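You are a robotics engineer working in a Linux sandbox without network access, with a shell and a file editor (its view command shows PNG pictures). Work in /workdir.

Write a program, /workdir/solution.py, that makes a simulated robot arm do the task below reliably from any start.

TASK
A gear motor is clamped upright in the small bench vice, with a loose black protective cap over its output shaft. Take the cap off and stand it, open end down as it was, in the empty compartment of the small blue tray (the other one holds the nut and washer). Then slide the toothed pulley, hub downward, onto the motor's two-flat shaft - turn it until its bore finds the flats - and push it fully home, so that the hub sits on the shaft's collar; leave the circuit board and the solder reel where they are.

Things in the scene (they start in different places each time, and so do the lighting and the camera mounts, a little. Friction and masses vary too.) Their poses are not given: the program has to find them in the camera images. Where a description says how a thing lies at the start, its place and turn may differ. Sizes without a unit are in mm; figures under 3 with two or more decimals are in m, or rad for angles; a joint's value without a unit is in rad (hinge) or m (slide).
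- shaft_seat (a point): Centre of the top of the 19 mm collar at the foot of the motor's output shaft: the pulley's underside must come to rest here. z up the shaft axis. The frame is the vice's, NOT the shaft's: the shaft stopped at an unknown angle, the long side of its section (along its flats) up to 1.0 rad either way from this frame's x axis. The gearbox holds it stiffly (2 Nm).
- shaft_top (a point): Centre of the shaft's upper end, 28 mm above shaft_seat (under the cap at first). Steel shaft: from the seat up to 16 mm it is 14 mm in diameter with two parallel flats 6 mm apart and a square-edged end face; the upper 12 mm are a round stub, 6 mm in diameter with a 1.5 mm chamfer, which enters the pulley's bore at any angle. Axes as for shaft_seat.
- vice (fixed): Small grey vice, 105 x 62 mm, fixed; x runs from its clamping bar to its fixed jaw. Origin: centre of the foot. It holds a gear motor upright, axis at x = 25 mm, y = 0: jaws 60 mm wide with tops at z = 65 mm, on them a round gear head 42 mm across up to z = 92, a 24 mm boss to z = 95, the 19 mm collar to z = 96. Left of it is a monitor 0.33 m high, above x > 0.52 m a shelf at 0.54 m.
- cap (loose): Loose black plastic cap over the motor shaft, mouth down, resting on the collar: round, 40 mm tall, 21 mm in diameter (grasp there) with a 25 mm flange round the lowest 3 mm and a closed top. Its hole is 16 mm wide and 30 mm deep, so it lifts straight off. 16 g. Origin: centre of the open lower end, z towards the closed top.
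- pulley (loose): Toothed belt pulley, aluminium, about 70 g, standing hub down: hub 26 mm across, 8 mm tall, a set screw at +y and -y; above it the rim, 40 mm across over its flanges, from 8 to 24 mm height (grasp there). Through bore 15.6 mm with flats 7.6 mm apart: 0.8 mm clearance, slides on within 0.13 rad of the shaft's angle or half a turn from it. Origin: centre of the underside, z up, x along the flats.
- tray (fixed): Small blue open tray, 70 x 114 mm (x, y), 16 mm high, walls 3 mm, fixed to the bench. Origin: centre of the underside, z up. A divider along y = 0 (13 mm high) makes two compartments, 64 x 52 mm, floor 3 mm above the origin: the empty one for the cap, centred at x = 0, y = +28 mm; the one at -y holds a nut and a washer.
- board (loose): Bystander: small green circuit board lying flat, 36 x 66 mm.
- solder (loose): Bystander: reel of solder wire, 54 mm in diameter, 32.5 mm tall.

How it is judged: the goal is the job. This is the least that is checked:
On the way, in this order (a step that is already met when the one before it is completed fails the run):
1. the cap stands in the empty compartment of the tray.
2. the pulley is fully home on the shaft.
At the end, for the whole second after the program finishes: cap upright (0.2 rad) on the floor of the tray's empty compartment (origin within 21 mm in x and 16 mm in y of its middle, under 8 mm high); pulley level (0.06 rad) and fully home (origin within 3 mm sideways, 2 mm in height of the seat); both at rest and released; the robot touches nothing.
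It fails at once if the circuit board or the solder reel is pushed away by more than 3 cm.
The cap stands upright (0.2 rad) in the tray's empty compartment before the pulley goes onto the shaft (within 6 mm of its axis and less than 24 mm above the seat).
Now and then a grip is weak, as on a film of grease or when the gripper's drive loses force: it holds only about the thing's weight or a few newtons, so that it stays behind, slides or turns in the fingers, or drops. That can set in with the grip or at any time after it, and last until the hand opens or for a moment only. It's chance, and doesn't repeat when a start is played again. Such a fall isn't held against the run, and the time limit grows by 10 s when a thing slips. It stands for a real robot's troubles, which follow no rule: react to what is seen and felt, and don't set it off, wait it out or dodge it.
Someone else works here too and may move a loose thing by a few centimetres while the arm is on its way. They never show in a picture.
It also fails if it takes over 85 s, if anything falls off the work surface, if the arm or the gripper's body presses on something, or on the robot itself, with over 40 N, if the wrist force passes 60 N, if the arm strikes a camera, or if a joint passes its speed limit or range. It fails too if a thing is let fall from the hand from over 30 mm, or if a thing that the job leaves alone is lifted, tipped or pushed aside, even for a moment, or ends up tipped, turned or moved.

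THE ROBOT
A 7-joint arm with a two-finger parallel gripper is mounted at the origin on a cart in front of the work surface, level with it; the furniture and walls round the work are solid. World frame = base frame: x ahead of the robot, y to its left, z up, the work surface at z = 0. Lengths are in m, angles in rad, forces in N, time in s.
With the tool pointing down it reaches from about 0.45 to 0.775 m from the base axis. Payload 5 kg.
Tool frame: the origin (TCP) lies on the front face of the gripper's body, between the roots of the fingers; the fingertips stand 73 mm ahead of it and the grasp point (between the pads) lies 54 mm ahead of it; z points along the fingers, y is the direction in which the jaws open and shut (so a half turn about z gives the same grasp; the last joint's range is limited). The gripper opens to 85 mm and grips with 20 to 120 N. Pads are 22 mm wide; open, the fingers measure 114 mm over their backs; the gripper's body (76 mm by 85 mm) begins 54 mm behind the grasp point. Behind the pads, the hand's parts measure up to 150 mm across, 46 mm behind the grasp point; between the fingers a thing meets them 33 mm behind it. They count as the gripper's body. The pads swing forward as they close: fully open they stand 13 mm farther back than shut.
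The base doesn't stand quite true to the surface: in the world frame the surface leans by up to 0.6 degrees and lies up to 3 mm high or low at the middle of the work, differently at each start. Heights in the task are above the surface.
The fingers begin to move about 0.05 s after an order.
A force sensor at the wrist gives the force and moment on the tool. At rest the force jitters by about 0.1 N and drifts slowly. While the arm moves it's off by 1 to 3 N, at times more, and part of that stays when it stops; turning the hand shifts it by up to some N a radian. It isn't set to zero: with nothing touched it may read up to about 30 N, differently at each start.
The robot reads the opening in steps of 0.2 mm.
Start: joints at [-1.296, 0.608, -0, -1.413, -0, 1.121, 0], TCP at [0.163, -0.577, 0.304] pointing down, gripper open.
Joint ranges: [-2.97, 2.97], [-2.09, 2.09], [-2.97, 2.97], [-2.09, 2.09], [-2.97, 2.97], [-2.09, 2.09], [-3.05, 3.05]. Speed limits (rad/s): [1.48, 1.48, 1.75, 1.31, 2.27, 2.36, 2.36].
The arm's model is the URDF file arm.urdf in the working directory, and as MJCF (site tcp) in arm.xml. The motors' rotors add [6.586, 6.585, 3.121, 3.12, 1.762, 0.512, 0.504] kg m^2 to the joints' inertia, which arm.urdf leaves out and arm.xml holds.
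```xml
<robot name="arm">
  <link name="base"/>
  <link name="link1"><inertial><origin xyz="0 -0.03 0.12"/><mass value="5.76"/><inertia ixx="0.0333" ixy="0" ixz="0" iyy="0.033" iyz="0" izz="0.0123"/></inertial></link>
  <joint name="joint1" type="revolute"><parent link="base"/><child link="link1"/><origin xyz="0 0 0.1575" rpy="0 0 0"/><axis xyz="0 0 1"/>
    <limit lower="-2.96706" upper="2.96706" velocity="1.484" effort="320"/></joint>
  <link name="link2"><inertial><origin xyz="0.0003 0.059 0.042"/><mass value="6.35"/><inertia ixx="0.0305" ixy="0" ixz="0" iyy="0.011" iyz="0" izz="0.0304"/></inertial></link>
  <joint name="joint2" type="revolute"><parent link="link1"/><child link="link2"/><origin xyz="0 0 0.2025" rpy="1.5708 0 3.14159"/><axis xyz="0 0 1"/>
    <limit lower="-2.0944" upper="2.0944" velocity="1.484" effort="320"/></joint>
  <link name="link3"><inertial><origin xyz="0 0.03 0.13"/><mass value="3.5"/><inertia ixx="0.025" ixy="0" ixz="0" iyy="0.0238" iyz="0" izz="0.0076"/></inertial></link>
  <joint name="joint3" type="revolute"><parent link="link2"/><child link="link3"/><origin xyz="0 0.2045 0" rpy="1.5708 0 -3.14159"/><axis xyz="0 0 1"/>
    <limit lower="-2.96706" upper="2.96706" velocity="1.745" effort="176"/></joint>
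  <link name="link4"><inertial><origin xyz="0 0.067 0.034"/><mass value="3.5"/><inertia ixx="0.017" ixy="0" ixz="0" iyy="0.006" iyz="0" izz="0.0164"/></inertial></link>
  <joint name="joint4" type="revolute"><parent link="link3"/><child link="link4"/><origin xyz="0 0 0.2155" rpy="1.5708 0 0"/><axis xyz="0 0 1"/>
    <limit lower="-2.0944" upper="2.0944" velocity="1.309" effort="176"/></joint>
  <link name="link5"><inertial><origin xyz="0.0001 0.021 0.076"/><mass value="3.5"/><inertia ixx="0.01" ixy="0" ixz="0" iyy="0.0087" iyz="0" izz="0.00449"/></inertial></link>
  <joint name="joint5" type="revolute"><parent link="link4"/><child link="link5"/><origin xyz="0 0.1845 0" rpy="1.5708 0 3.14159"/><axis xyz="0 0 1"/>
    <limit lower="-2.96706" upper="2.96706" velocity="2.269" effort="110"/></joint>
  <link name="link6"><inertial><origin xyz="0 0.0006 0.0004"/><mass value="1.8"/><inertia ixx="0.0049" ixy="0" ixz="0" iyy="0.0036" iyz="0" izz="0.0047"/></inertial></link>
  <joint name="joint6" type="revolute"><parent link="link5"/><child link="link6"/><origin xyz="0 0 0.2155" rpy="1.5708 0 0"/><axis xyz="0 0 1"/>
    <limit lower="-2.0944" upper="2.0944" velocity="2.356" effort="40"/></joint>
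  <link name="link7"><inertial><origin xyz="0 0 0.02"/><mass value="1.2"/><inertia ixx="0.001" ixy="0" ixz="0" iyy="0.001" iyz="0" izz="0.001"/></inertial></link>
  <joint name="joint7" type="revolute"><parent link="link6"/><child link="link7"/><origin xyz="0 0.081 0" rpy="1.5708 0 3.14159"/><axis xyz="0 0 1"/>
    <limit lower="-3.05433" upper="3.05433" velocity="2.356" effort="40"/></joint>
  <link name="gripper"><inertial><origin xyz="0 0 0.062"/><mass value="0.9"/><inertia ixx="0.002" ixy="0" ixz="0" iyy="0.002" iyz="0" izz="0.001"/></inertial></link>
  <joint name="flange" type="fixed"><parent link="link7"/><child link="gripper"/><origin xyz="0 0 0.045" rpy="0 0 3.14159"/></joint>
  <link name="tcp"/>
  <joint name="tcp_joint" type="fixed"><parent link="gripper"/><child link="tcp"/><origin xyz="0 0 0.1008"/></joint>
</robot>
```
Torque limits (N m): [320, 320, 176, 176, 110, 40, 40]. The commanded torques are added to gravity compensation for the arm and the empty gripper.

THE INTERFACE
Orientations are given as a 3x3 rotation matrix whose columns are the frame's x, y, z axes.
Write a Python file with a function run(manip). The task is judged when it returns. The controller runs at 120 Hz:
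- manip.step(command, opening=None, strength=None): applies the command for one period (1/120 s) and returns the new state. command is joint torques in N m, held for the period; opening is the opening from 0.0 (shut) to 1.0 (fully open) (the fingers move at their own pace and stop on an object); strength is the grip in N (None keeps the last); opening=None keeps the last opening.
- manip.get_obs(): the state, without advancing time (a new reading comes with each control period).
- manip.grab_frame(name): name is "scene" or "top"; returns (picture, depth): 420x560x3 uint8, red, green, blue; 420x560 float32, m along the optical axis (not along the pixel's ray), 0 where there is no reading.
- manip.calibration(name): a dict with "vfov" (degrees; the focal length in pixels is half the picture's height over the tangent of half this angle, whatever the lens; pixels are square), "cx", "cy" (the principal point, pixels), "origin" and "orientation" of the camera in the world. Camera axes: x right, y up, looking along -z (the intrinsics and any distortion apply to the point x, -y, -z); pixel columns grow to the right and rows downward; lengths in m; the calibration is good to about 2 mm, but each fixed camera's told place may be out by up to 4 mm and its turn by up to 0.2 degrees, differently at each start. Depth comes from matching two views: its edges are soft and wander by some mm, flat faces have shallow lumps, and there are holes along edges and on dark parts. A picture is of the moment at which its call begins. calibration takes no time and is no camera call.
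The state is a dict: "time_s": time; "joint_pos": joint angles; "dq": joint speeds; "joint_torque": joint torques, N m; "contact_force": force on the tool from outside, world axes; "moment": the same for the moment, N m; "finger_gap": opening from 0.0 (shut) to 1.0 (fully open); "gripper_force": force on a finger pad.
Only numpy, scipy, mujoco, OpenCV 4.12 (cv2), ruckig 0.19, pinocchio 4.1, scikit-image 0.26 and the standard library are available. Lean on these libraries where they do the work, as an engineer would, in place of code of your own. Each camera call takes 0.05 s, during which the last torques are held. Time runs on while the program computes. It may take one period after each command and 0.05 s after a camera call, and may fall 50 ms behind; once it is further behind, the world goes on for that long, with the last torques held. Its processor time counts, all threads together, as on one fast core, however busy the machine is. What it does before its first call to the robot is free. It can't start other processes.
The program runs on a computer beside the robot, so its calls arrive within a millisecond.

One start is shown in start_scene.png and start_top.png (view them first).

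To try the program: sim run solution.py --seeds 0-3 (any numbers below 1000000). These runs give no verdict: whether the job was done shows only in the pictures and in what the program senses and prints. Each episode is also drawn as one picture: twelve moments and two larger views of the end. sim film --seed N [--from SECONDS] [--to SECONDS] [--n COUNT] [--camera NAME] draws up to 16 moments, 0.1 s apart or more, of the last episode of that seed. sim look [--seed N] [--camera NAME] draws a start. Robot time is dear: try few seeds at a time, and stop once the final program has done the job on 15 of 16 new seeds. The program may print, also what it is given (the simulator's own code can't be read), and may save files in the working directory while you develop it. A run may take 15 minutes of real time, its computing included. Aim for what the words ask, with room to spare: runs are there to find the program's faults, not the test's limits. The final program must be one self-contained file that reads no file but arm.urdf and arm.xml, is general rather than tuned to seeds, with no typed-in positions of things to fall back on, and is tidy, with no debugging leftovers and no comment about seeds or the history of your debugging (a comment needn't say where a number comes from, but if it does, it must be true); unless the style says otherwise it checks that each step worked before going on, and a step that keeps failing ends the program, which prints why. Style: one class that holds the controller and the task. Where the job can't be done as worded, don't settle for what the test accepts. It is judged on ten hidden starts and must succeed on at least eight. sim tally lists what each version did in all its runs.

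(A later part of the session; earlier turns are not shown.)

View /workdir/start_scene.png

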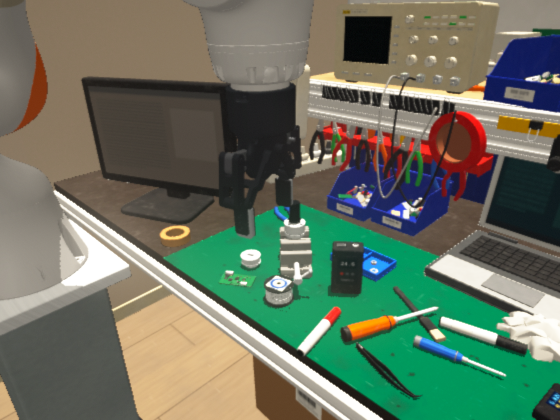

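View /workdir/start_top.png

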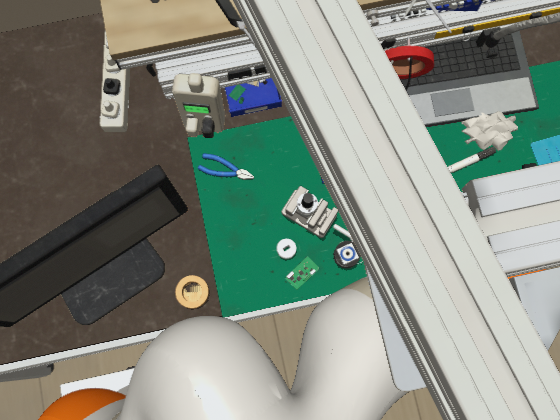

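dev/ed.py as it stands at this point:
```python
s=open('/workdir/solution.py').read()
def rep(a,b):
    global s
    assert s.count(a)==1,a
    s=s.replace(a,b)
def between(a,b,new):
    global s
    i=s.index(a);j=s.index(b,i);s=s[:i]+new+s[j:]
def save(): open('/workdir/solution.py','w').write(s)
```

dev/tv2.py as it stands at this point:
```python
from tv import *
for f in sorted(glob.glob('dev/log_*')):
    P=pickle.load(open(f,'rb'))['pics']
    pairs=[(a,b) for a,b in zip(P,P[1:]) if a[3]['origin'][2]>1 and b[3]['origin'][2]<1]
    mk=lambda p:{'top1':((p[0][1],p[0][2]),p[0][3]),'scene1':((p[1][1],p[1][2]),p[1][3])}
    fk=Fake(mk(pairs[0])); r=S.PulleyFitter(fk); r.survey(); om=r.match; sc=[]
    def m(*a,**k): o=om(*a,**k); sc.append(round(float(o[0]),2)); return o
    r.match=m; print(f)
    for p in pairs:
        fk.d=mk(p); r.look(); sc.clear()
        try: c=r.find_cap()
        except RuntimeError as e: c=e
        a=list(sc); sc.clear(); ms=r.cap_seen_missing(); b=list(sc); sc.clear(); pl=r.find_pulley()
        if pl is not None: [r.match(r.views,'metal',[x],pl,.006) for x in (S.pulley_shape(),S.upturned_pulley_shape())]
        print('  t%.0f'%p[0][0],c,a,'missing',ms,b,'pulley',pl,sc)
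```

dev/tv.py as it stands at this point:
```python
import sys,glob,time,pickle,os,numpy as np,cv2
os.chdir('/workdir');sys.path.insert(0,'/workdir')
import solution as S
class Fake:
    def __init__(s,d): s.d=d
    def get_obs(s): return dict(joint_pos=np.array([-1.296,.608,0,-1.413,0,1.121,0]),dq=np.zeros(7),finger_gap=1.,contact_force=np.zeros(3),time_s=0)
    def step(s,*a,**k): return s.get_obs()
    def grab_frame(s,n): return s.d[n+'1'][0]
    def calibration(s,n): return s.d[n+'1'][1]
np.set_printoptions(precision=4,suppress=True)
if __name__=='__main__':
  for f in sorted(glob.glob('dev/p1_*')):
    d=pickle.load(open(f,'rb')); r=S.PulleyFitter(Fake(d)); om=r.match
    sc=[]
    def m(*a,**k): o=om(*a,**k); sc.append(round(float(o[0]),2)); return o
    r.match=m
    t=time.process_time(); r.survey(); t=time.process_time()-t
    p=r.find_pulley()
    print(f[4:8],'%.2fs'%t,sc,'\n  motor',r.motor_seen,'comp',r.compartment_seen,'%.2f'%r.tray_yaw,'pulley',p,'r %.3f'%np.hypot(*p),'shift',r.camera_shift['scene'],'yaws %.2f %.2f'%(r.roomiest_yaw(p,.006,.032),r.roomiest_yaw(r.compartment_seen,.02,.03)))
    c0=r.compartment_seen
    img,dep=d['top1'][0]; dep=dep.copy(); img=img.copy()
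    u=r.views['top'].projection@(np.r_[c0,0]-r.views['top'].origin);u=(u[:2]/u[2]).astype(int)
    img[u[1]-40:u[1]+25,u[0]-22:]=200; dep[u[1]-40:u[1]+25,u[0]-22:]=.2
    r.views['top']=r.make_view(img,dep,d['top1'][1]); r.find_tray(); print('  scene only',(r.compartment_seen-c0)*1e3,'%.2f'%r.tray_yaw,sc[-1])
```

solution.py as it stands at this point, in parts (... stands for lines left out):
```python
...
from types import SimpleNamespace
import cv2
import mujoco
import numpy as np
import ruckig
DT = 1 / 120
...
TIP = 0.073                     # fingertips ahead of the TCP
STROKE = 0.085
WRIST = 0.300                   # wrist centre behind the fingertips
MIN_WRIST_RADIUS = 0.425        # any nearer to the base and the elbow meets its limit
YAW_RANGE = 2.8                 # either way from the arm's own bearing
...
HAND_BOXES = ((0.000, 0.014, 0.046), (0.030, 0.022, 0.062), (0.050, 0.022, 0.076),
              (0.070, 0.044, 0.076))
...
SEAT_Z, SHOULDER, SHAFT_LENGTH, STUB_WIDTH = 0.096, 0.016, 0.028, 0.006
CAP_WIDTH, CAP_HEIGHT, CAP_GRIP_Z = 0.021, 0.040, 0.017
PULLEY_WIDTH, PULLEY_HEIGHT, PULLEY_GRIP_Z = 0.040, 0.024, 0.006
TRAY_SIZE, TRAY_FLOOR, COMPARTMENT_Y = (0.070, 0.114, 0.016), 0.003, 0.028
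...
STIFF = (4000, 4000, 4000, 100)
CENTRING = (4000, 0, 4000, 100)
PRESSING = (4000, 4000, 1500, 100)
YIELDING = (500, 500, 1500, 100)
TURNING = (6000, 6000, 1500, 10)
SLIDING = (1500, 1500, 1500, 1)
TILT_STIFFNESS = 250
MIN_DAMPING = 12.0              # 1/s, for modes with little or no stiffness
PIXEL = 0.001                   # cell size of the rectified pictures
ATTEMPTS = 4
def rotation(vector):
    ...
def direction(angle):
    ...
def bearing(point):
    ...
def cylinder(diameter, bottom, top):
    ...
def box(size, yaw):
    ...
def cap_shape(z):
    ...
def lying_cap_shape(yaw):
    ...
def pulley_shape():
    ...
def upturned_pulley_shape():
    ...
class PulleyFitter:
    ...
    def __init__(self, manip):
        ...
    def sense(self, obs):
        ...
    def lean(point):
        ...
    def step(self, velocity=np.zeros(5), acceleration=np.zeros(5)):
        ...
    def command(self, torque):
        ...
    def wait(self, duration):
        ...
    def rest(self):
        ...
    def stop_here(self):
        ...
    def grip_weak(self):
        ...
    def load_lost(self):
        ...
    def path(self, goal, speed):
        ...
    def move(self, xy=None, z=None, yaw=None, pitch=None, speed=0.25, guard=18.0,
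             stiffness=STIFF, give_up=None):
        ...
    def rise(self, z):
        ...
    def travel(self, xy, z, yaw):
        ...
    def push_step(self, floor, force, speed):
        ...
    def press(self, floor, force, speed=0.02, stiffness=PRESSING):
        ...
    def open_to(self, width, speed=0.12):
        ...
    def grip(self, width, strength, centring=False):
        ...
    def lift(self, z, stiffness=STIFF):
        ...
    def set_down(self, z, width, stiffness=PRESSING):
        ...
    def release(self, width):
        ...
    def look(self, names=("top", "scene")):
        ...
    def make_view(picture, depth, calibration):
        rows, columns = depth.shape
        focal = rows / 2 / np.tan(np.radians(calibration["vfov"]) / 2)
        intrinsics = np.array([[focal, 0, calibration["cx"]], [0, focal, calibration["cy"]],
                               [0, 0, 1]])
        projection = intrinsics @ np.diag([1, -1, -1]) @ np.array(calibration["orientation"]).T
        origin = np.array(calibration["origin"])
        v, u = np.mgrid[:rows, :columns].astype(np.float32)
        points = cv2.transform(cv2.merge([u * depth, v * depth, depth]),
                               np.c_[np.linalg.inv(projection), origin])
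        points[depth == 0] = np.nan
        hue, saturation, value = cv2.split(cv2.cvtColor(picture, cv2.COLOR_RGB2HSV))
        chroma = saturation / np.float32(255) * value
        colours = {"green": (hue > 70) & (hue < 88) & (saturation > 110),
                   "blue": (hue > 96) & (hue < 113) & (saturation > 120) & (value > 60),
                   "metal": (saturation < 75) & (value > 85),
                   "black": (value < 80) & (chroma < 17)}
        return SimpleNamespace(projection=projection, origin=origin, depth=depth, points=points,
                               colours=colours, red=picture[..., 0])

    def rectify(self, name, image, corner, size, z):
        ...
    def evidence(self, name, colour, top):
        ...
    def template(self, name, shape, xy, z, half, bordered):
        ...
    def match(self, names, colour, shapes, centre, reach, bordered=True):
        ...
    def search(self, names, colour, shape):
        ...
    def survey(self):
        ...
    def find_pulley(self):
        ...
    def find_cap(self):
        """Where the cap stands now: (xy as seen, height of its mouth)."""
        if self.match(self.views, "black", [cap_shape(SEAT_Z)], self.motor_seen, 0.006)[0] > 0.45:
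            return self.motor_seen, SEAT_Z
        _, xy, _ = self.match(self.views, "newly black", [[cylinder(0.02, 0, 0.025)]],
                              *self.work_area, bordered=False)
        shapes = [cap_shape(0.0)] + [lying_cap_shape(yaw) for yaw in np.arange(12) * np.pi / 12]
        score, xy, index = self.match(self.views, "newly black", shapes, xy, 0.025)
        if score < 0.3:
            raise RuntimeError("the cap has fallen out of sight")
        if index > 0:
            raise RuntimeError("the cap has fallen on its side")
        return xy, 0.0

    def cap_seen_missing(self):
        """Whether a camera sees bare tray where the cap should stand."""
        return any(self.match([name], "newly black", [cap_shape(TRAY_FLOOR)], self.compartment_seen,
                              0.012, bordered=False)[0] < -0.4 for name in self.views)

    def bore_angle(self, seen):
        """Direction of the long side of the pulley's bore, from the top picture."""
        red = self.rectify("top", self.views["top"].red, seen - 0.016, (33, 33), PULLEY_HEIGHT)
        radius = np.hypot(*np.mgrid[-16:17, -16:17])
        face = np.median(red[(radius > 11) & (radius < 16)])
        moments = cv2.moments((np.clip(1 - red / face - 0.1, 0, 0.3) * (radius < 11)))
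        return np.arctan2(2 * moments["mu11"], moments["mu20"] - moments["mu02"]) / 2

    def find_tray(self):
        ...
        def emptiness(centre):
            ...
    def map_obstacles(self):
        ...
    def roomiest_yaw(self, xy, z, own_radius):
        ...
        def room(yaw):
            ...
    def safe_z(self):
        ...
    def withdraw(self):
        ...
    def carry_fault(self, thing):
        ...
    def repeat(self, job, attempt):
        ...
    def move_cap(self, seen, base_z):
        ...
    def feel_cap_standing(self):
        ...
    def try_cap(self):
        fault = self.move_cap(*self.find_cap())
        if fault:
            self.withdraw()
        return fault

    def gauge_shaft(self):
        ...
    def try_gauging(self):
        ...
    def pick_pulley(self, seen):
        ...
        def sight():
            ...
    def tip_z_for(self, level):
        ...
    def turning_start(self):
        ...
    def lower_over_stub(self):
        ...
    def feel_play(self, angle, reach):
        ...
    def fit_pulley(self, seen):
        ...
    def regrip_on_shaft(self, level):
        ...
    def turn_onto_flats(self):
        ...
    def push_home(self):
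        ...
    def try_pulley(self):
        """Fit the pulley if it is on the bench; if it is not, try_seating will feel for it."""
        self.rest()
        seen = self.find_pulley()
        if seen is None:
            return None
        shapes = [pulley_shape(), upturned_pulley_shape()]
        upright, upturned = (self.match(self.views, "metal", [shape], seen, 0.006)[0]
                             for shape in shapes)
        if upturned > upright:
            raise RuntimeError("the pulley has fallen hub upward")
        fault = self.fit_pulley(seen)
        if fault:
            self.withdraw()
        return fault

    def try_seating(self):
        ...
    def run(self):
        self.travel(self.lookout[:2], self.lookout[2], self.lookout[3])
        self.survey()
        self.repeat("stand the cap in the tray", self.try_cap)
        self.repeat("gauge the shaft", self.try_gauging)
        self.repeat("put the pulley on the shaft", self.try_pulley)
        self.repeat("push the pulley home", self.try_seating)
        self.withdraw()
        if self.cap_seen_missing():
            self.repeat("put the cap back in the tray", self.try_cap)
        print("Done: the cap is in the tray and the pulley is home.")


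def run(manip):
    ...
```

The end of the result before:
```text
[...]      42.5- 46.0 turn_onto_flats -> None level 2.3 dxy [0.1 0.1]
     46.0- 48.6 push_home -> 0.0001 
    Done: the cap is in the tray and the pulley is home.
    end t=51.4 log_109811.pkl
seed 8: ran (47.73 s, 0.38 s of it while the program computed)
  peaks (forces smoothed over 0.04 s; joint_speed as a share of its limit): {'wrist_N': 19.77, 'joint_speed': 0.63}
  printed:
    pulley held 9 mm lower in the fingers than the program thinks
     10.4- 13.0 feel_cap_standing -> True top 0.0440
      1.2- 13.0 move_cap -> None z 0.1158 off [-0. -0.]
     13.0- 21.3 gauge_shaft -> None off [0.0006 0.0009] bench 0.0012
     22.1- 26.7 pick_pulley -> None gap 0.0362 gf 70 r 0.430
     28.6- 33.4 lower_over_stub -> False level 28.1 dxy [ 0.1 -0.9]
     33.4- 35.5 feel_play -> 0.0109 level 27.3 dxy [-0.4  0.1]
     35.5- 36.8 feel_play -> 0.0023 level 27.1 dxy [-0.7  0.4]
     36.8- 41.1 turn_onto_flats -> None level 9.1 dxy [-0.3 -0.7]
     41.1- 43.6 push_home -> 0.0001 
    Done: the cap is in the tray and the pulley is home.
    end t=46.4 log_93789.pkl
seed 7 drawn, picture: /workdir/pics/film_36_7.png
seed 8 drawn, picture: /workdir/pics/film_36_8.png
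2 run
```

```bash
cd /workdir/dev; python - <<'E'
from ed import *
between('''        return any(self.match([name], "newly black"''',"    def bore_angle",'''        spot = [cylinder(CAP_WIDTH, TRAY_FLOOR, TRAY_FLOOR + 0.001)]
        return any(self.match([name], "blue", [spot], self.compartment_seen, PIXEL,
                              bordered=False)[0] > 0.8 for name in self.views)

''')
rep("self.motor_seen, 0.006)[0] > 0.45:","self.motor_seen, 0.006)[0] > 0.3:")
rep('''        print("Done: the cap''','''            self.withdraw()
        print("Done: the cap''')
save()
E
timeout 300 python tv2.py | sed 's/pulley .*//' | cut -c1-130; cd ..; sed -n '/def rectify/,/def map_obstacles/p' solution.py; awk 'length>100' solution.py; python -m pyflakes solution.py 2>&1 | head -3
```

```text
dev/log_100547.pkl
  t1 (array([ 0.4331, -0.3146]), 0.096) [0.76] missing True [1.0] 
  t14 (array([ 0.4584, -0.4477]), 0.0) [0.0, 0.59, 0.58] missing False [-0.04, 0.11] 
  t42 (array([ 0.4583, -0.4478]), 0.0) [0.0, 0.58, 0.59] missing False [-0.03, 0.11] 
dev/log_108718.pkl
  t1 (array([ 0.3678, -0.4198]), 0.096) [0.74] missing True [1.0] 
  t38 (array([ 0.4803, -0.3491]), 0.0) [-0.0, 0.04, 0.35] missing False [-0.11, -0.11] 
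dev/log_109811.pkl
  t1 (array([ 0.4075, -0.37  ]), 0.096) [0.8] missing True [1.0] 
  t51 (array([ 0.4899, -0.4704]), 0.0) [0.0, 0.47, 0.51] missing False [0.15, 0.0] 
dev/log_112071.pkl
  t1 (array([ 0.3949, -0.335 ]), 0.096) [0.79] missing True [1.0] 
  t42 (array([ 0.4638, -0.4158]), 0.0) [0.0, 0.69, 0.68] missing False [0.03, 0.06] 
dev/log_112431.pkl
  t1 (array([ 0.3876, -0.3572]), 0.096) [0.79] missing True [1.0] 
  t22 (array([ 0.4895, -0.431 ]), 0.0) [0.0, 0.68, 0.65] missing False [0.1, 0.15] 
  t44 (array([ 0.4894, -0.4309]), 0.0) [0.0, 0.66, 0.65] missing False [0.1, 0.1] 
dev/log_124323.pkl
  t1 (array([ 0.4435, -0.325 ]), 0.096) [0.79] missing True [1.0] 
  t9 (array([ 0.4435, -0.325 ]), 0.096) [0.77] missing True [1.0] 
  t17 (array([ 0.4435, -0.325 ]), 0.096) [0.78] missing True [1.0] 
  t29 (array([ 0.4826, -0.4614]), 0.0) [0.0, 0.5, 0.53] missing False [0.06, 0.0] 
  t58 (array([ 0.4823, -0.4612]), 0.0) [0.0, 0.5, 0.54] missing False [0.06, 0.0] 
dev/log_125876.pkl
  t1 (array([ 0.4266, -0.3018]), 0.096) [0.81] missing True [1.0] 
  t14 (array([ 0.4854, -0.4666]), 0.0) [0.0, 0.46, 0.51] missing False [0.02, 0.0] 
  t43 (array([ 0.4853, -0.4666]), 0.0) [0.0, 0.47, 0.51] missing False [0.03, 0.0] 
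dev/log_86399.pkl
  t1 (array([ 0.4359, -0.3189]), 0.096) [0.78] missing True [1.0] 
  t43 (array([ 0.4487, -0.4472]), 0.0) [-0.0, 0.7, 0.63] missing False [0.11, 0.2] 
dev/log_86669.pkl
  t1 (array([ 0.4129, -0.3311]), 0.096) [0.81] missing True [1.0] 
  t42 (array([ 0.475 , -0.4372]), 0.0) [0.0, 0.68, 0.65] missing False [0.05, 0.04] 
dev/log_90274.pkl
  t1 (array([ 0.3948, -0.3932]), 0.096) [0.74] missing True [1.0] 
  t11 (array([ 0.3948, -0.3932]), 0.096) [0.73] missing True [1.0] 
  t53 (array([ 0.4766, -0.4706]), 0.0) [-0.0, 0.43, 0.47] missing False [0.09, -0.0] 
dev/log_93789.pkl
  t1 (array([ 0.3819, -0.3488]), 0.096) [0.78] missing True [1.0] 
  t46 (array([ 0.4772, -0.4628]), 0.0) [0.0, 0.46, 0.51] missing False [0.08, -0.0] 
dev/log_95781.pkl
  t1 (array([ 0.417 , -0.3013]), 0.096) [0.78] missing True [1.0] 
  t46 (array([ 0.4524, -0.4135]), 0.0) [0.0, 0.69, 0.68] missing False [0.17, 0.19] 
dev/log_96484.pkl
  t1 (array([ 0.4091, -0.3719]), 0.096) [0.79] missing True [1.0] 
  t14 (array([ 0.4873, -0.4594]), 0.0) [0.0, 0.5, 0.53] missing False [0.09, -0.0] 
  t44 (array([ 0.4873, -0.4595]), 0.0) [0.0, 0.5, 0.52] missing False [0.09, 0.0] 
    def rectify(self, name, image, corner, size, z):
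        """Resample a camera's image on the plane at height z: columns along x, rows along y."""
        view = self.views[name]
        grid = np.c_[PIXEL * np.eye(3, 2),
                     np.r_[corner, z] - view.origin - self.camera_shift[name]]
        return cv2.warpPerspective(image.astype(np.float32), view.projection @ grid, tuple(size),
                                   flags=cv2.INTER_LINEAR | cv2.WARP_INVERSE_MAP)

    def evidence(self, name, colour, top):
        """Per pixel: +1 for the colour, 0 where a black or taller thing may hide it, else -1."""
        view = self.views[name]
        votes = np.where(view.colours["black"], np.float32(0), np.float32(-1))
        votes[view.colours[colour]] = 1
        votes[view.points[..., 2] > top + 0.03] = 0
        return votes

    def template(self, name, shape, xy, z, half, bordered):
        """The shape's silhouette on the plane at z: positive, with a negative border if asked."""
        eye = self.views[name].origin - np.r_[xy, 0]
        mask = np.zeros((2 * half + 1, 2 * half + 1), np.uint8)
        for part in shape:
            flat = eye[:2] + (part - eye)[:, :2] * ((z - eye[2]) / (part[:, 2:] - eye[2]))
            outline = cv2.convexHull(np.round((flat / PIXEL + half) * 16).astype(np.int32))
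            cv2.fillConvexPoly(mask, outline, 1, shift=4)
        if not bordered:
            return (mask / mask.sum()).astype(np.float32)
        border = cv2.dilate(mask, cv2.getStructuringElement(cv2.MORPH_ELLIPSE, (11, 11))) - mask
        return (mask / mask.sum() + border / -border.sum(dtype=float)).astype(np.float32) / 2

    def match(self, names, colour, shapes, centre, reach, bordered=True):
        """Best (score, xy, index) among shapes within reach of centre. 1 is a perfect score."""
        corners = np.vstack([part for shape in shapes for part in shape])
        bottom, top = corners[:, 2].min(), corners[:, 2].max()
        z = (bottom + top) / 2
        half = int((np.abs(corners[:, :2]).max() + 1.4 * (top - bottom)) / PIXEL) + 7
        cells = np.ceil(np.broadcast_to(reach, 2) / PIXEL).astype(int)
        maps = {name: self.rectify(name, self.evidence(name, colour, top),
                                   centre - (cells + half) * PIXEL, 2 * (cells + half) + 1, z)
                for name in names}
        best = (-np.inf, None, None)
        for index, shape in enumerate(shapes):
            templates = {name: self.template(name, shape, centre, z, half, bordered)
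                         for name in names}
            scores = sum(cv2.matchTemplate(maps[name], templates[name], cv2.TM_CCORR)
                         for name in names) / len(names)
            _, score, _, peak = cv2.minMaxLoc(scores)
            if score > best[0]:
                summit = np.argwhere(scores > score - 0.02)[:, ::-1]
                summit = summit[np.abs(summit - peak).max(axis=1) < 8]
                weights = scores[summit[:, 1], summit[:, 0]] - score + 0.02
                cell = np.average(summit, axis=0, weights=weights)
                best = (score, centre + (cell - cells) * PIXEL, index)
        return best

    def search(self, names, colour, shape):
        """(score, xy) of the shape's best place in the whole work area."""
        _, xy, _ = self.match(names, colour, [shape], *self.work_area)
        return self.match(names, colour, [shape], xy, 0.012)[:2]

    def survey(self):
        """First look: the work area, the motor and the tray, with the cameras made to agree."""
        self.look()
        scene = self.views["scene"]
        mat = scene.points[scene.colours["green"] & (np.abs(scene.points[..., 2]) < 0.02)][:, :2]
        mat = mat[np.hypot(*mat.T) < 0.775]
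        low, high = np.percentile(mat, [0.2, 99.8], axis=0)
        self.work_area = ((low + high) / 2, (high - low) / 2)

        pulley = self.find_pulley()
        if pulley is None:
            raise RuntimeError("the pulley is not to be seen")
        score, sighting, _ = self.match(["scene"], "metal", [pulley_shape()], pulley, 0.03)
        if score > 0.5:
            ray = np.r_[pulley, 0] - scene.origin
            miss = np.r_[pulley - sighting, 0]
            self.camera_shift["scene"] = miss - ray * (miss @ ray) / (ray @ ray)

        score, xy = self.search(self.views, "black", cap_shape(SEAT_Z))
        if score < 0.35:
            raise RuntimeError("the cap is not to be seen on the motor")
        score, from_top, _ = self.match(["top"], "black", [cap_shape(SEAT_Z)], xy, 0.012)
        self.motor_seen = from_top if score > 0.6 else xy
        self.find_tray()
        self.map_obstacles()

    def find_pulley(self):
        score, xy = self.search(["top"], "metal", pulley_shape())
        return xy if score > 0.6 else None

    def find_cap(self):
        """Where the cap stands now: (xy as seen, height of its mouth)."""
        if self.match(self.views, "black", [cap_shape(SEAT_Z)], self.motor_seen, 0.006)[0] > 0.3:
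            return self.motor_seen, SEAT_Z
        _, xy, _ = self.match(self.views, "newly black", [[cylinder(0.02, 0, 0.025)]],
                              *self.work_area, bordered=False)
        shapes = [cap_shape(0.0)] + [lying_cap_shape(yaw) for yaw in np.arange(12) * np.pi / 12]
        score, xy, index = self.match(self.views, "newly black", shapes, xy, 0.025)
        if score < 0.3:
            raise RuntimeError("the cap has fallen out of sight")
        if index > 0:
            raise RuntimeError("the cap has fallen on its side")
        return xy, 0.0

    def cap_seen_missing(self):
        """Whether a camera sees bare tray where the cap should stand."""
        spot = [cylinder(CAP_WIDTH, TRAY_FLOOR, TRAY_FLOOR + 0.001)]
        return any(self.match([name], "blue", [spot], self.compartment_seen, PIXEL,
                              bordered=False)[0] > 0.8 for name in self.views)

    def bore_angle(self, seen):
        """Direction of the long side of the pulley's bore, from the top picture."""
        red = self.rectify("top", self.views["top"].red, seen - 0.016, (33, 33), PULLEY_HEIGHT)
        radius = np.hypot(*np.mgrid[-16:17, -16:17])
        face = np.median(red[(radius > 11) & (radius < 16)])
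        moments = cv2.moments((np.clip(1 - red / face - 0.1, 0, 0.3) * (radius < 11)))
        return np.arctan2(2 * moments["mu11"], moments["mu20"] - moments["mu02"]) / 2

    def find_tray(self):
        """Fit the tray's outline, then take the compartment that shows no metal."""
        _, xy, _ = self.match(self.views, "blue", [[cylinder(0.07, 0, TRAY_SIZE[2])]],
                              *self.work_area, bordered=False)
        yaw = 0.0
        for turns, reach in ((np.arange(-8, 8) * np.pi / 16, 0.04), (np.arange(-4, 5) * .03, .01)):
            shapes = [[box(TRAY_SIZE, yaw + turn)] for turn in turns]
            score, xy, index = self.match(self.views, "blue", shapes, xy, reach, bordered=False)
            yaw += turns[index]
        if score < 0.06:
            raise RuntimeError("the tray is not to be seen")

        def emptiness(centre):
            total = 0.0
            for name, view in self.views.items():
                low = view.points[..., 2] < 0.025
                votes = view.colours["blue"] - 20.0 * (view.colours["metal"] & low)
                total += self.rectify(name, votes, centre - 0.02, (41, 41), 0.005).mean()
            return total

        centres = [xy + side * COMPARTMENT_Y * direction(yaw + np.pi / 2) for side in (1, -1)]
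        self.compartment_seen = max(centres, key=emptiness)

    def map_obstacles(self):
```

```bash
cd /workdir/dev; python - <<'E'
from ed import *
rep('''        return SimpleNamespace(projection''','''        heights = points[..., 2]
        heights -= np.median(heights[colours["green"] & (np.abs(heights) < 0.04)])  # depth bias
        return SimpleNamespace(projection''')
rep('cv2.moments((np.clip(1 - red / face - 0.1, 0, 0.3) * (radius < 11)))','cv2.moments(np.clip(1 - red / face - 0.1, 0, 0.3) * (radius < 11))')
rep('''        score, sighting, _ = self.match(["scene"]''','''        # Shift the scene camera sideways until its ray to the pulley meets the top camera's.
        score, sighting, _ = self.match(["scene"]''')
save()
E
cat > tv4.py <<'E'
from tv import *
for f in sorted(glob.glob('dev/log_*')):
    p=pickle.load(open(f,'rb'))['pics']; res=[]
    for cut in (None,22,10,0,-10,-22):
        img,dep=p[0][1].copy(),p[0][2].copy()
        if cut is not None:
            v,w=np.mgrid[:420,:560]; d=(w-u[0])*.85-(v-u[1])*.53-cut
            img[d>0]=200; dep[d>0]=.2; dep[abs(d)<4]=0
        r=S.PulleyFitter(Fake({'top1':((img,dep),p[0][3]),'scene1':((p[1][1],p[1][2]),p[1][3])}))
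        try: r.survey(); r.find_cap()
        except RuntimeError as e: res.append(str(e)); continue
        if cut is None:
            c0,m0=r.compartment_seen,r.motor_seen; u=r.views['top'].projection@(np.r_[c0,0]-r.views['top'].origin);u=u[:2]/u[2]
        else: res.append('%.1f/%.1f'%(np.linalg.norm(r.compartment_seen-c0)*1e3,np.linalg.norm(r.motor_seen-m0)*1e3))
    print(f,c0,res)
E
timeout 400 python tv4.py; timeout 200 python tv2.py | grep -A2 108718 | cut -c1-170
```

```text
dev/log_100547.pkl [ 0.4567 -0.4474] ['0.1/0.0', '0.2/0.0', '0.1/0.0', '0.1/0.0', '0.6/0.0']
dev/log_108718.pkl [ 0.479  -0.3502] ['0.3/0.8', '0.5/2.9', '0.7/2.9', '0.9/2.3', 'the pulley is not to be seen']
dev/log_109811.pkl [ 0.4873 -0.4697] ['0.6/0.0', '0.6/0.0', '0.8/0.0', '1.2/0.0', '1.8/0.0']
dev/log_112071.pkl [ 0.4627 -0.4158] ['0.7/0.0', '0.8/0.0', '1.1/0.0', '1.6/0.0', '2.2/0.0']
dev/log_112431.pkl [ 0.4874 -0.4297] ['0.5/0.0', '0.5/0.0', '0.5/0.0', '1.6/0.0', '1.9/0.0']
dev/log_124323.pkl [ 0.4819 -0.4617] ['0.5/0.0', '0.3/0.0', '0.5/0.0', '1.5/0.0', '1.7/0.0']
dev/log_125876.pkl [ 0.4847 -0.4662] ['0.2/0.0', '0.3/0.0', '0.4/0.0', '0.6/0.0', '1.1/0.0']
dev/log_86399.pkl [ 0.4457 -0.4472] ['0.0/0.0', '0.3/0.0', '0.7/0.0', '1.4/0.0', '2.3/0.0']
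dev/log_86669.pkl [ 0.4744 -0.4382] ['0.4/0.0', '0.3/0.0', '0.1/0.0', '0.1/0.0', '0.2/0.0']
dev/log_90274.pkl [ 0.4759 -0.4697] ['0.2/0.0', '0.4/0.0', '0.6/0.0', '1.1/0.0', '1.2/0.0']
dev/log_93789.pkl [ 0.4765 -0.4632] ['0.3/0.0', '0.4/0.0', '0.3/0.0', '0.4/0.0', '0.4/0.0']
dev/log_95781.pkl [ 0.4489 -0.4125] ['0.7/0.0', '0.7/0.0', '0.7/0.0', '0.8/0.0', '1.4/0.0']
dev/log_96484.pkl [ 0.4855 -0.4595] ['0.3/0.0', '0.1/0.0', '0.1/0.0', '0.4/0.0', '0.8/0.0']
dev/log_108718.pkl
  t1 (array([ 0.3678, -0.4198]), 0.096) [0.74] missing True [1.0] pulley [ 0.3262 -0.3506] [0.87, 0.85, 0.85, 0.69]
  t38 (array([ 0.4804, -0.349 ]), 0.0) [-0.0, 0.13, 0.35] missing False [-0.39, -0.11] pulley None [0.41, 0.41]
```

```bash
cd /workdir; md5sum solution.py; timeout 3400 sim run solution.py --seeds 100-115
```

```text
0c73d36805cd150c6391a19a8bb8f90d  solution.py
seed 100: ran (46.43 s, 0.47 s of it while the program computed)
  peaks (forces smoothed over 0.04 s; joint_speed as a share of its limit): {'wrist_N': 19.82, 'joint_speed': 0.63}
  printed:
    The grip is weak: gripping again.
    The grip is weak: gripping again.
    Done: the cap is in the tray and the pulley is home.
seed 101: ran (42.43 s, 0.47 s of it while the program computed)
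  peaks (forces smoothed over 0.04 s; joint_speed as a share of its limit): {'wrist_N': 19.77, 'joint_speed': 0.63}
  printed:
    Done: the cap is in the tray and the pulley is home.
seed 102: ran (56.32 s, 0.43 s of it while the program computed)
  peaks (forces smoothed over 0.04 s; joint_speed as a share of its limit): {'wrist_N': 25.34, 'joint_speed': 0.63}
  printed:
    The grip is weak: gripping again.
    Trying to put the pulley on the shaft: the grip on the pulley failed while lifting.
    Done: the cap is in the tray and the pulley is home.
seed 103: ran (49.11 s, 0.33 s of it while the program computed)
  peaks (forces smoothed over 0.04 s; joint_speed as a share of its limit): {'wrist_N': 19.88, 'joint_speed': 0.63}
  printed:
    Done: the cap is in the tray and the pulley is home.
seed 104: ran (43.84 s, 0.56 s of it while the program computed)
  peaks (forces smoothed over 0.04 s; joint_speed as a share of its limit): {'wrist_N': 19.78, 'joint_speed': 0.71}
  printed:
    Done: the cap is in the tray and the pulley is home.
seed 105: ran (42.23 s, 0.52 s of it while the program computed)
  peaks (forces smoothed over 0.04 s; joint_speed as a share of its limit): {'wrist_N': 20.08, 'joint_speed': 0.63}
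  printed:
    Done: the cap is in the tray and the pulley is home.
seed 106: ran (44.48 s, 0.56 s of it while the program computed)
  peaks (forces smoothed over 0.04 s; joint_speed as a share of its limit): {'wrist_N': 19.92, 'joint_speed': 0.65}
  printed:
    Done: the cap is in the tray and the pulley is home.
seed 107: ran (44.02 s, 0.33 s of it while the program computed)
  peaks (forces smoothed over 0.04 s; joint_speed as a share of its limit): {'wrist_N': 19.55, 'joint_speed': 0.71}
  printed:
    Done: the cap is in the tray and the pulley is home.
seed 108: ran (46.67 s, 0.29 s of it while the program computed)
  peaks (forces smoothed over 0.04 s; joint_speed as a share of its limit): {'wrist_N': 19.52, 'joint_speed': 0.71}
  printed:
    Done: the cap is in the tray and the pulley is home.
seed 109: ran (45.56 s, 0.26 s of it while the program computed)
  peaks (forces smoothed over 0.04 s; joint_speed as a share of its limit): {'wrist_N': 19.7, 'joint_speed': 0.63}
  printed:
    Done: the cap is in the tray and the pulley is home.
seed 110: ran (44.43 s, 0.29 s of it while the program computed)
  peaks (forces smoothed over 0.04 s; joint_speed as a share of its limit): {'wrist_N': 19.8, 'joint_speed': 0.64}
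  printed:
    Done: the cap is in the tray and the pulley is home.
seed 111: ran (41.69 s, 0.31 s of it while the program computed)
  peaks (forces smoothed over 0.04 s; joint_speed as a share of its limit): {'wrist_N': 19.65, 'joint_speed': 0.63}
  printed:
    Done: the cap is in the tray and the pulley is home.
seed 112: ran (57.3 s, 0.32 s of it while the program computed)
  peaks (forces smoothed over 0.04 s; joint_speed as a share of its limit): {'wrist_N': 20.83, 'joint_speed': 0.68}
  printed:
    Trying to put the pulley on the shaft: the grip on the pulley failed while lifting.
    Done: the cap is in the tray and the pulley is home.
seed 113: ran (42.08 s, 0.25 s of it while the program computed)
  peaks (forces smoothed over 0.04 s; joint_speed as a share of its limit): {'wrist_N': 19.66, 'joint_speed': 0.63}
  printed:
    Done: the cap is in the tray and the pulley is home.
seed 114: ran (45.2 s, 0.37 s of it while the program computed)
  peaks (forces smoothed over 0.04 s; joint_speed as a share of its limit): {'wrist_N': 19.69, 'joint_speed': 0.66}
  printed:
    The grip is weak: gripping again.
    Done: the cap is in the tray and the pulley is home.
seed 115: ran (45.84 s, 0.29 s of it while the program computed)
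  peaks (forces smoothed over 0.04 s; joint_speed as a share of its limit): {'wrist_N': 19.83, 'joint_speed': 0.65}
  printed:
    The grip is weak: gripping again.
    Done: the cap is in the tray and the pulley is home.
seed 100 drawn, picture: /workdir/pics/film_52_100.png
seed 101 drawn, picture: /workdir/pics/film_52_101.png
seed 102 drawn, picture: /workdir/pics/film_52_102.png
seed 103 drawn, picture: /workdir/pics/film_52_103.png
seed 104 drawn, picture: /workdir/pics/film_52_104.png
seed 105 drawn, picture: /workdir/pics/film_52_105.png
seed 106 drawn, picture: /workdir/pics/film_52_106.png
seed 107 drawn, picture: /workdir/pics/film_52_107.png
seed 108 drawn, picture: /workdir/pics/film_52_108.png
seed 109 drawn, picture: /workdir/pics/film_52_109.png
seed 110 drawn, picture: /workdir/pics/film_52_110.png
seed 111 drawn, picture: /workdir/pics/film_52_111.png
seed 112 drawn, picture: /workdir/pics/film_52_112.png
seed 113 drawn, picture: /workdir/pics/film_52_113.png
seed 114 drawn, picture: /workdir/pics/film_52_114.png
seed 115 drawn, picture: /workdir/pics/film_52_115.png
16 run
```

```bash
cd /workdir/dev; python - <<'E'
import cv2,numpy as np
o=[];d=[]
for s in range(100,116):
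    im=cv2.imread(f'../pics/film_52_{s}.png')
    a=cv2.resize(im[795:1005,200:430],None,fx=1.2,fy=1.2,interpolation=2); b=cv2.resize(im[835:1010,820:1020],(276,252),interpolation=2)
    c=np.hstack([a,b]);cv2.putText(c,str(s),(4,20),0,.7,(0,255,255),2);o.append(c)
    f0=im[90:175,100:215];f1=im[450+90:450+175,900+100:900+215]
    d.append(cv2.resize(np.hstack([f0,f1]),None,fx=2.3,fy=2.3,interpolation=2))
g=lambda o:np.vstack([np.hstack(o[i:i+4]) for i in range(0,16,4)])
cv2.imwrite('o.png',g(o));cv2.imwrite('d.png',g(d))
E
cd ..; timeout 400 sim film --seed 102 --from 26 --to 33 --n 16; timeout 400 sim film --seed 112 --from 25 --to 32 --n 16; sim tally solution.py | tail -25; md5sum solution.py
```

View /workdir/dev/o.png

View /workdir/dev/d.png

```text
picture: /workdir/pics/part_1_102.png
picture: /workdir/pics/part_2_112.png
version 1, dev/probe0.py: 1 runs, on seeds 0; peak wrist force 0 N, highest fall 0 mm, largest shift of a thing to be left alone 0 mm
version 2, dev/probe1.py: 8 runs, on seeds 0-7; peak wrist force 0 N, highest fall 0 mm, largest shift of a thing to be left alone 0 mm
version 3, dev/probe1.py: 8 runs, on seeds 0-7; peak wrist force 2 N, highest fall 0 mm, largest shift of a thing to be left alone 0 mm
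version 4, dev/wrap.py: 1 runs, on seeds 0; peak wrist force 18 N, highest fall 0 mm, largest shift of a thing to be left alone 0 mm
version 5, dev/wrap.py: 4 runs, on seeds 1-4; peak wrist force 20 N, highest fall 1 mm, largest shift of a thing to be left alone 0 mm
version 6, dev/wrap.py: 8 runs, on seeds 5-12; peak wrist force 20 N, highest fall 0 mm, largest shift of a thing to be left alone 0 mm
version 7, dev/inject.py: 4 runs, on seeds 5-8; peak wrist force 27 N, highest fall 8 mm, largest shift of a thing to be left alone 0 mm
version 8, dev/inject2.py: 2 runs, on seeds 7-8; peak wrist force 20 N, highest fall 0 mm, largest shift of a thing to be left alone 0 mm
version 9, solution.py as it stands: 16 runs, on seeds 100-115; peak wrist force 25 N, highest fall 1 mm, largest shift of a thing to be left alone 0 mm
0c73d36805cd150c6391a19a8bb8f90d  solution.py
```

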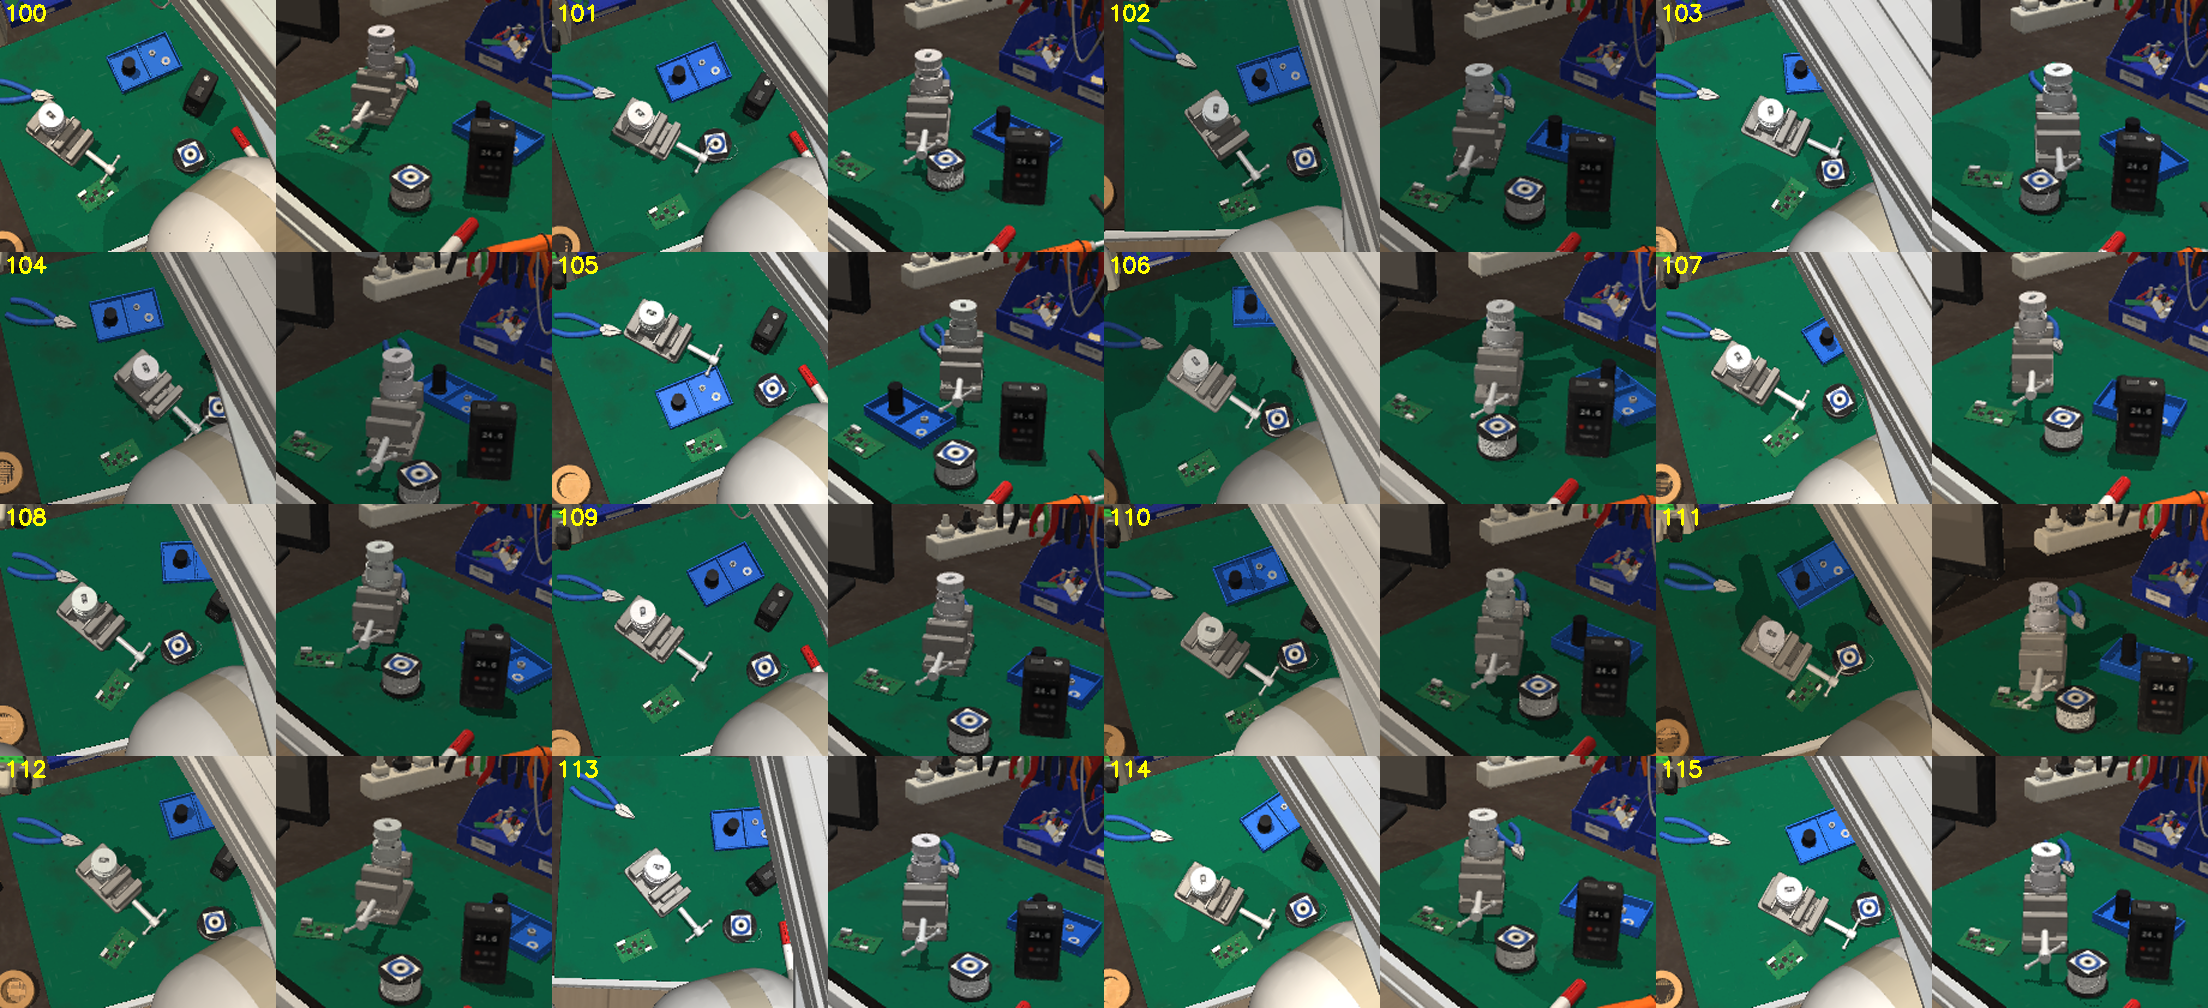

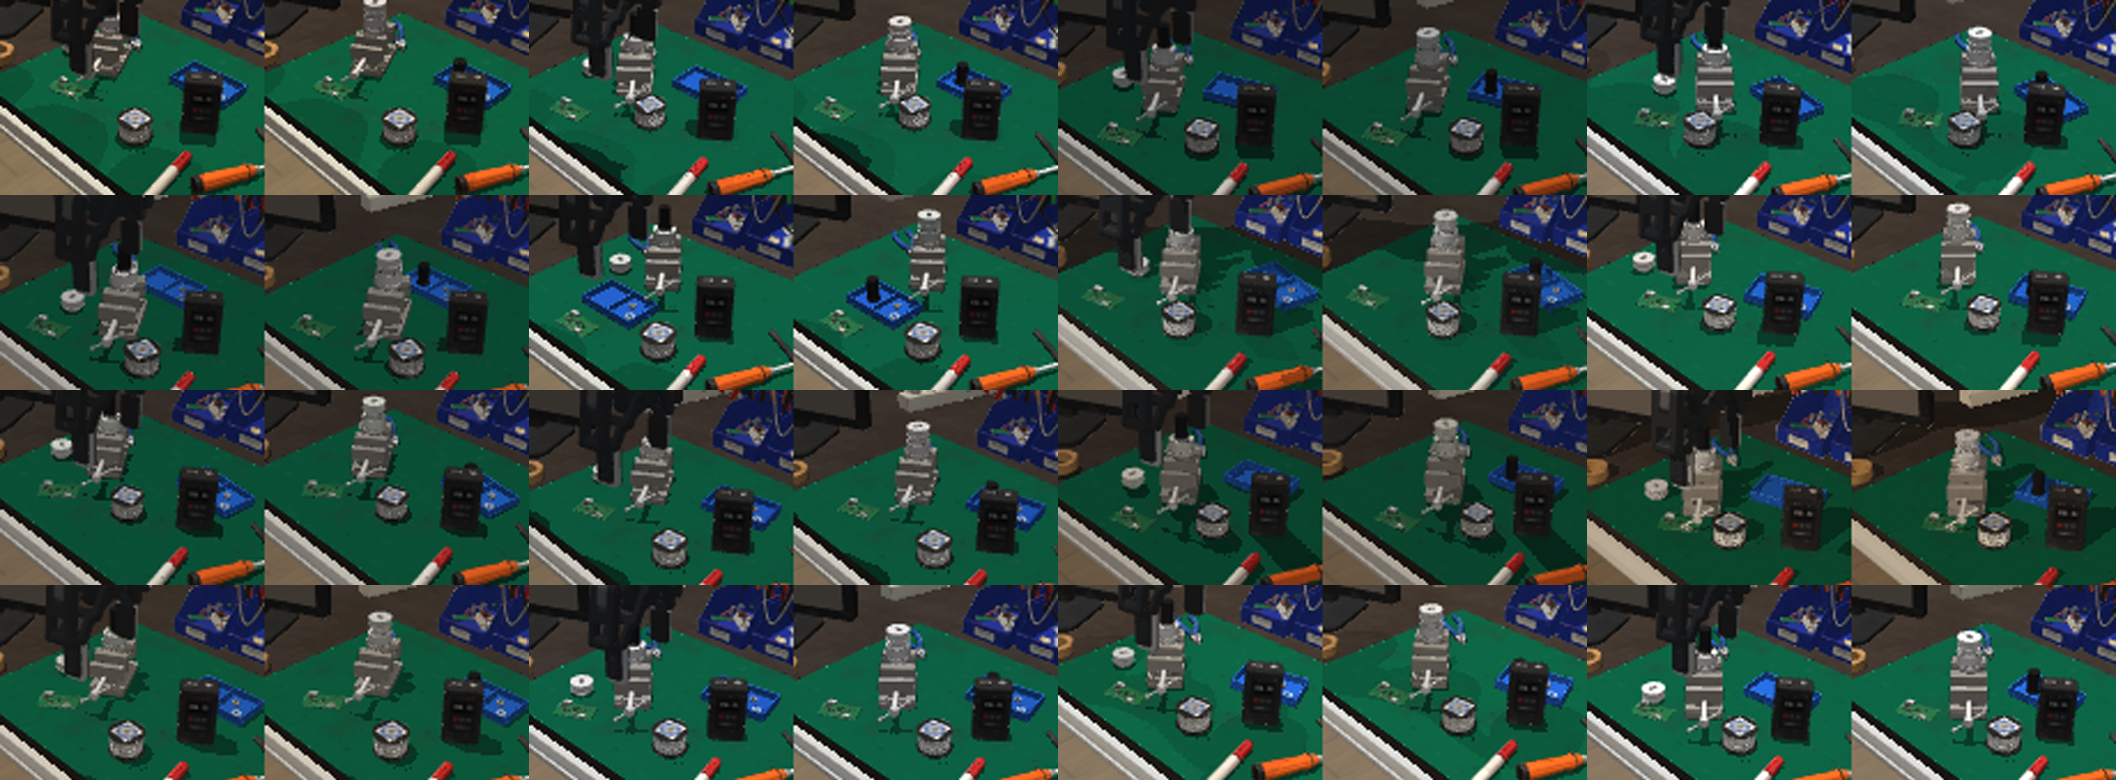

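View /workdir/pics/part_1_102.png

View /workdir/pics/part_2_112.png

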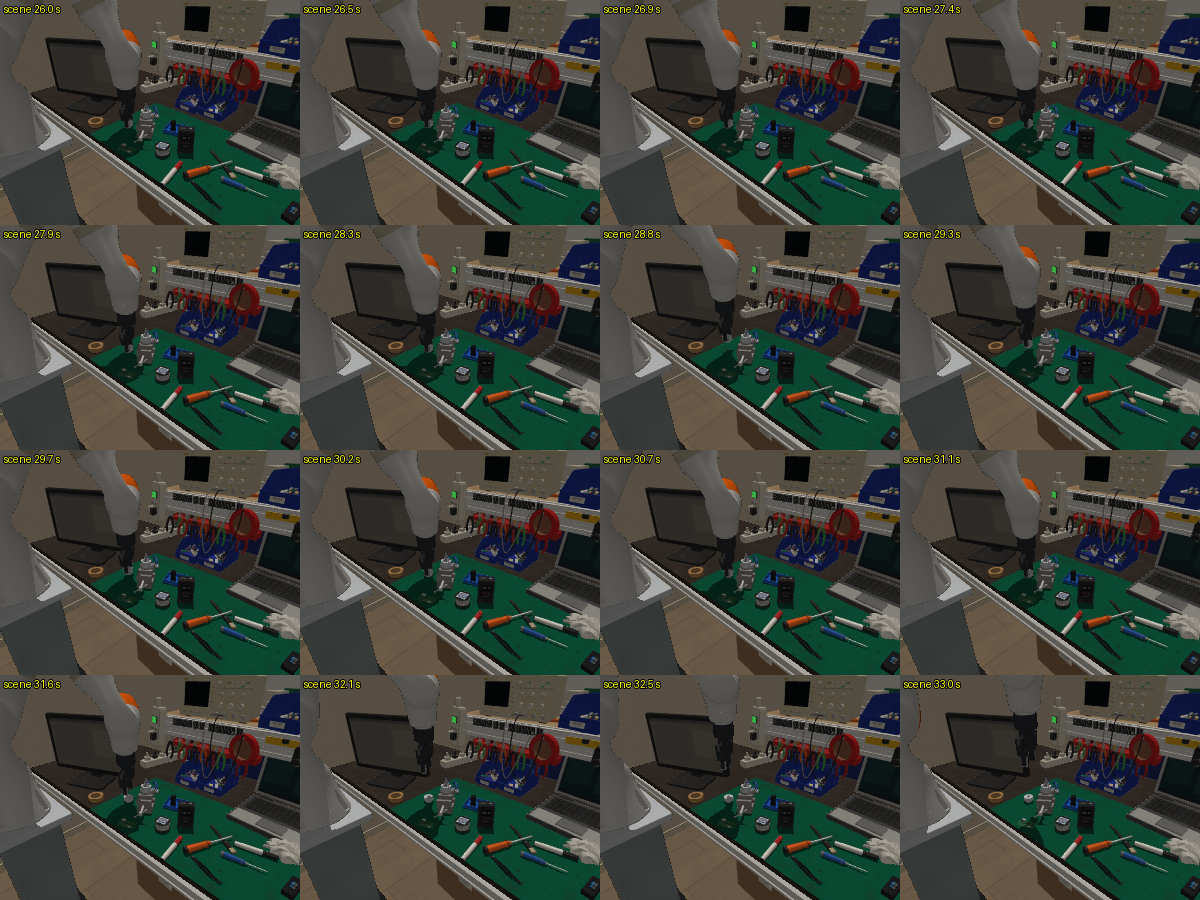

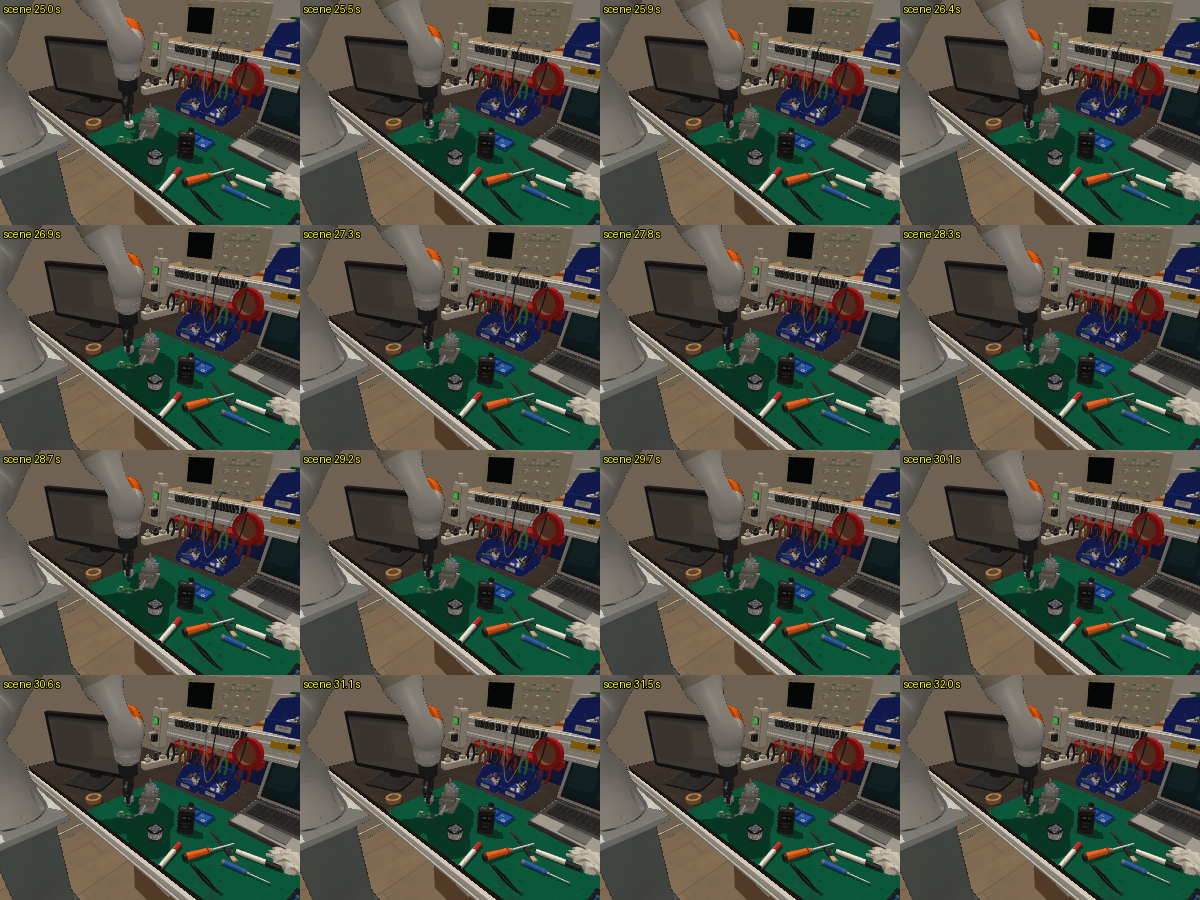

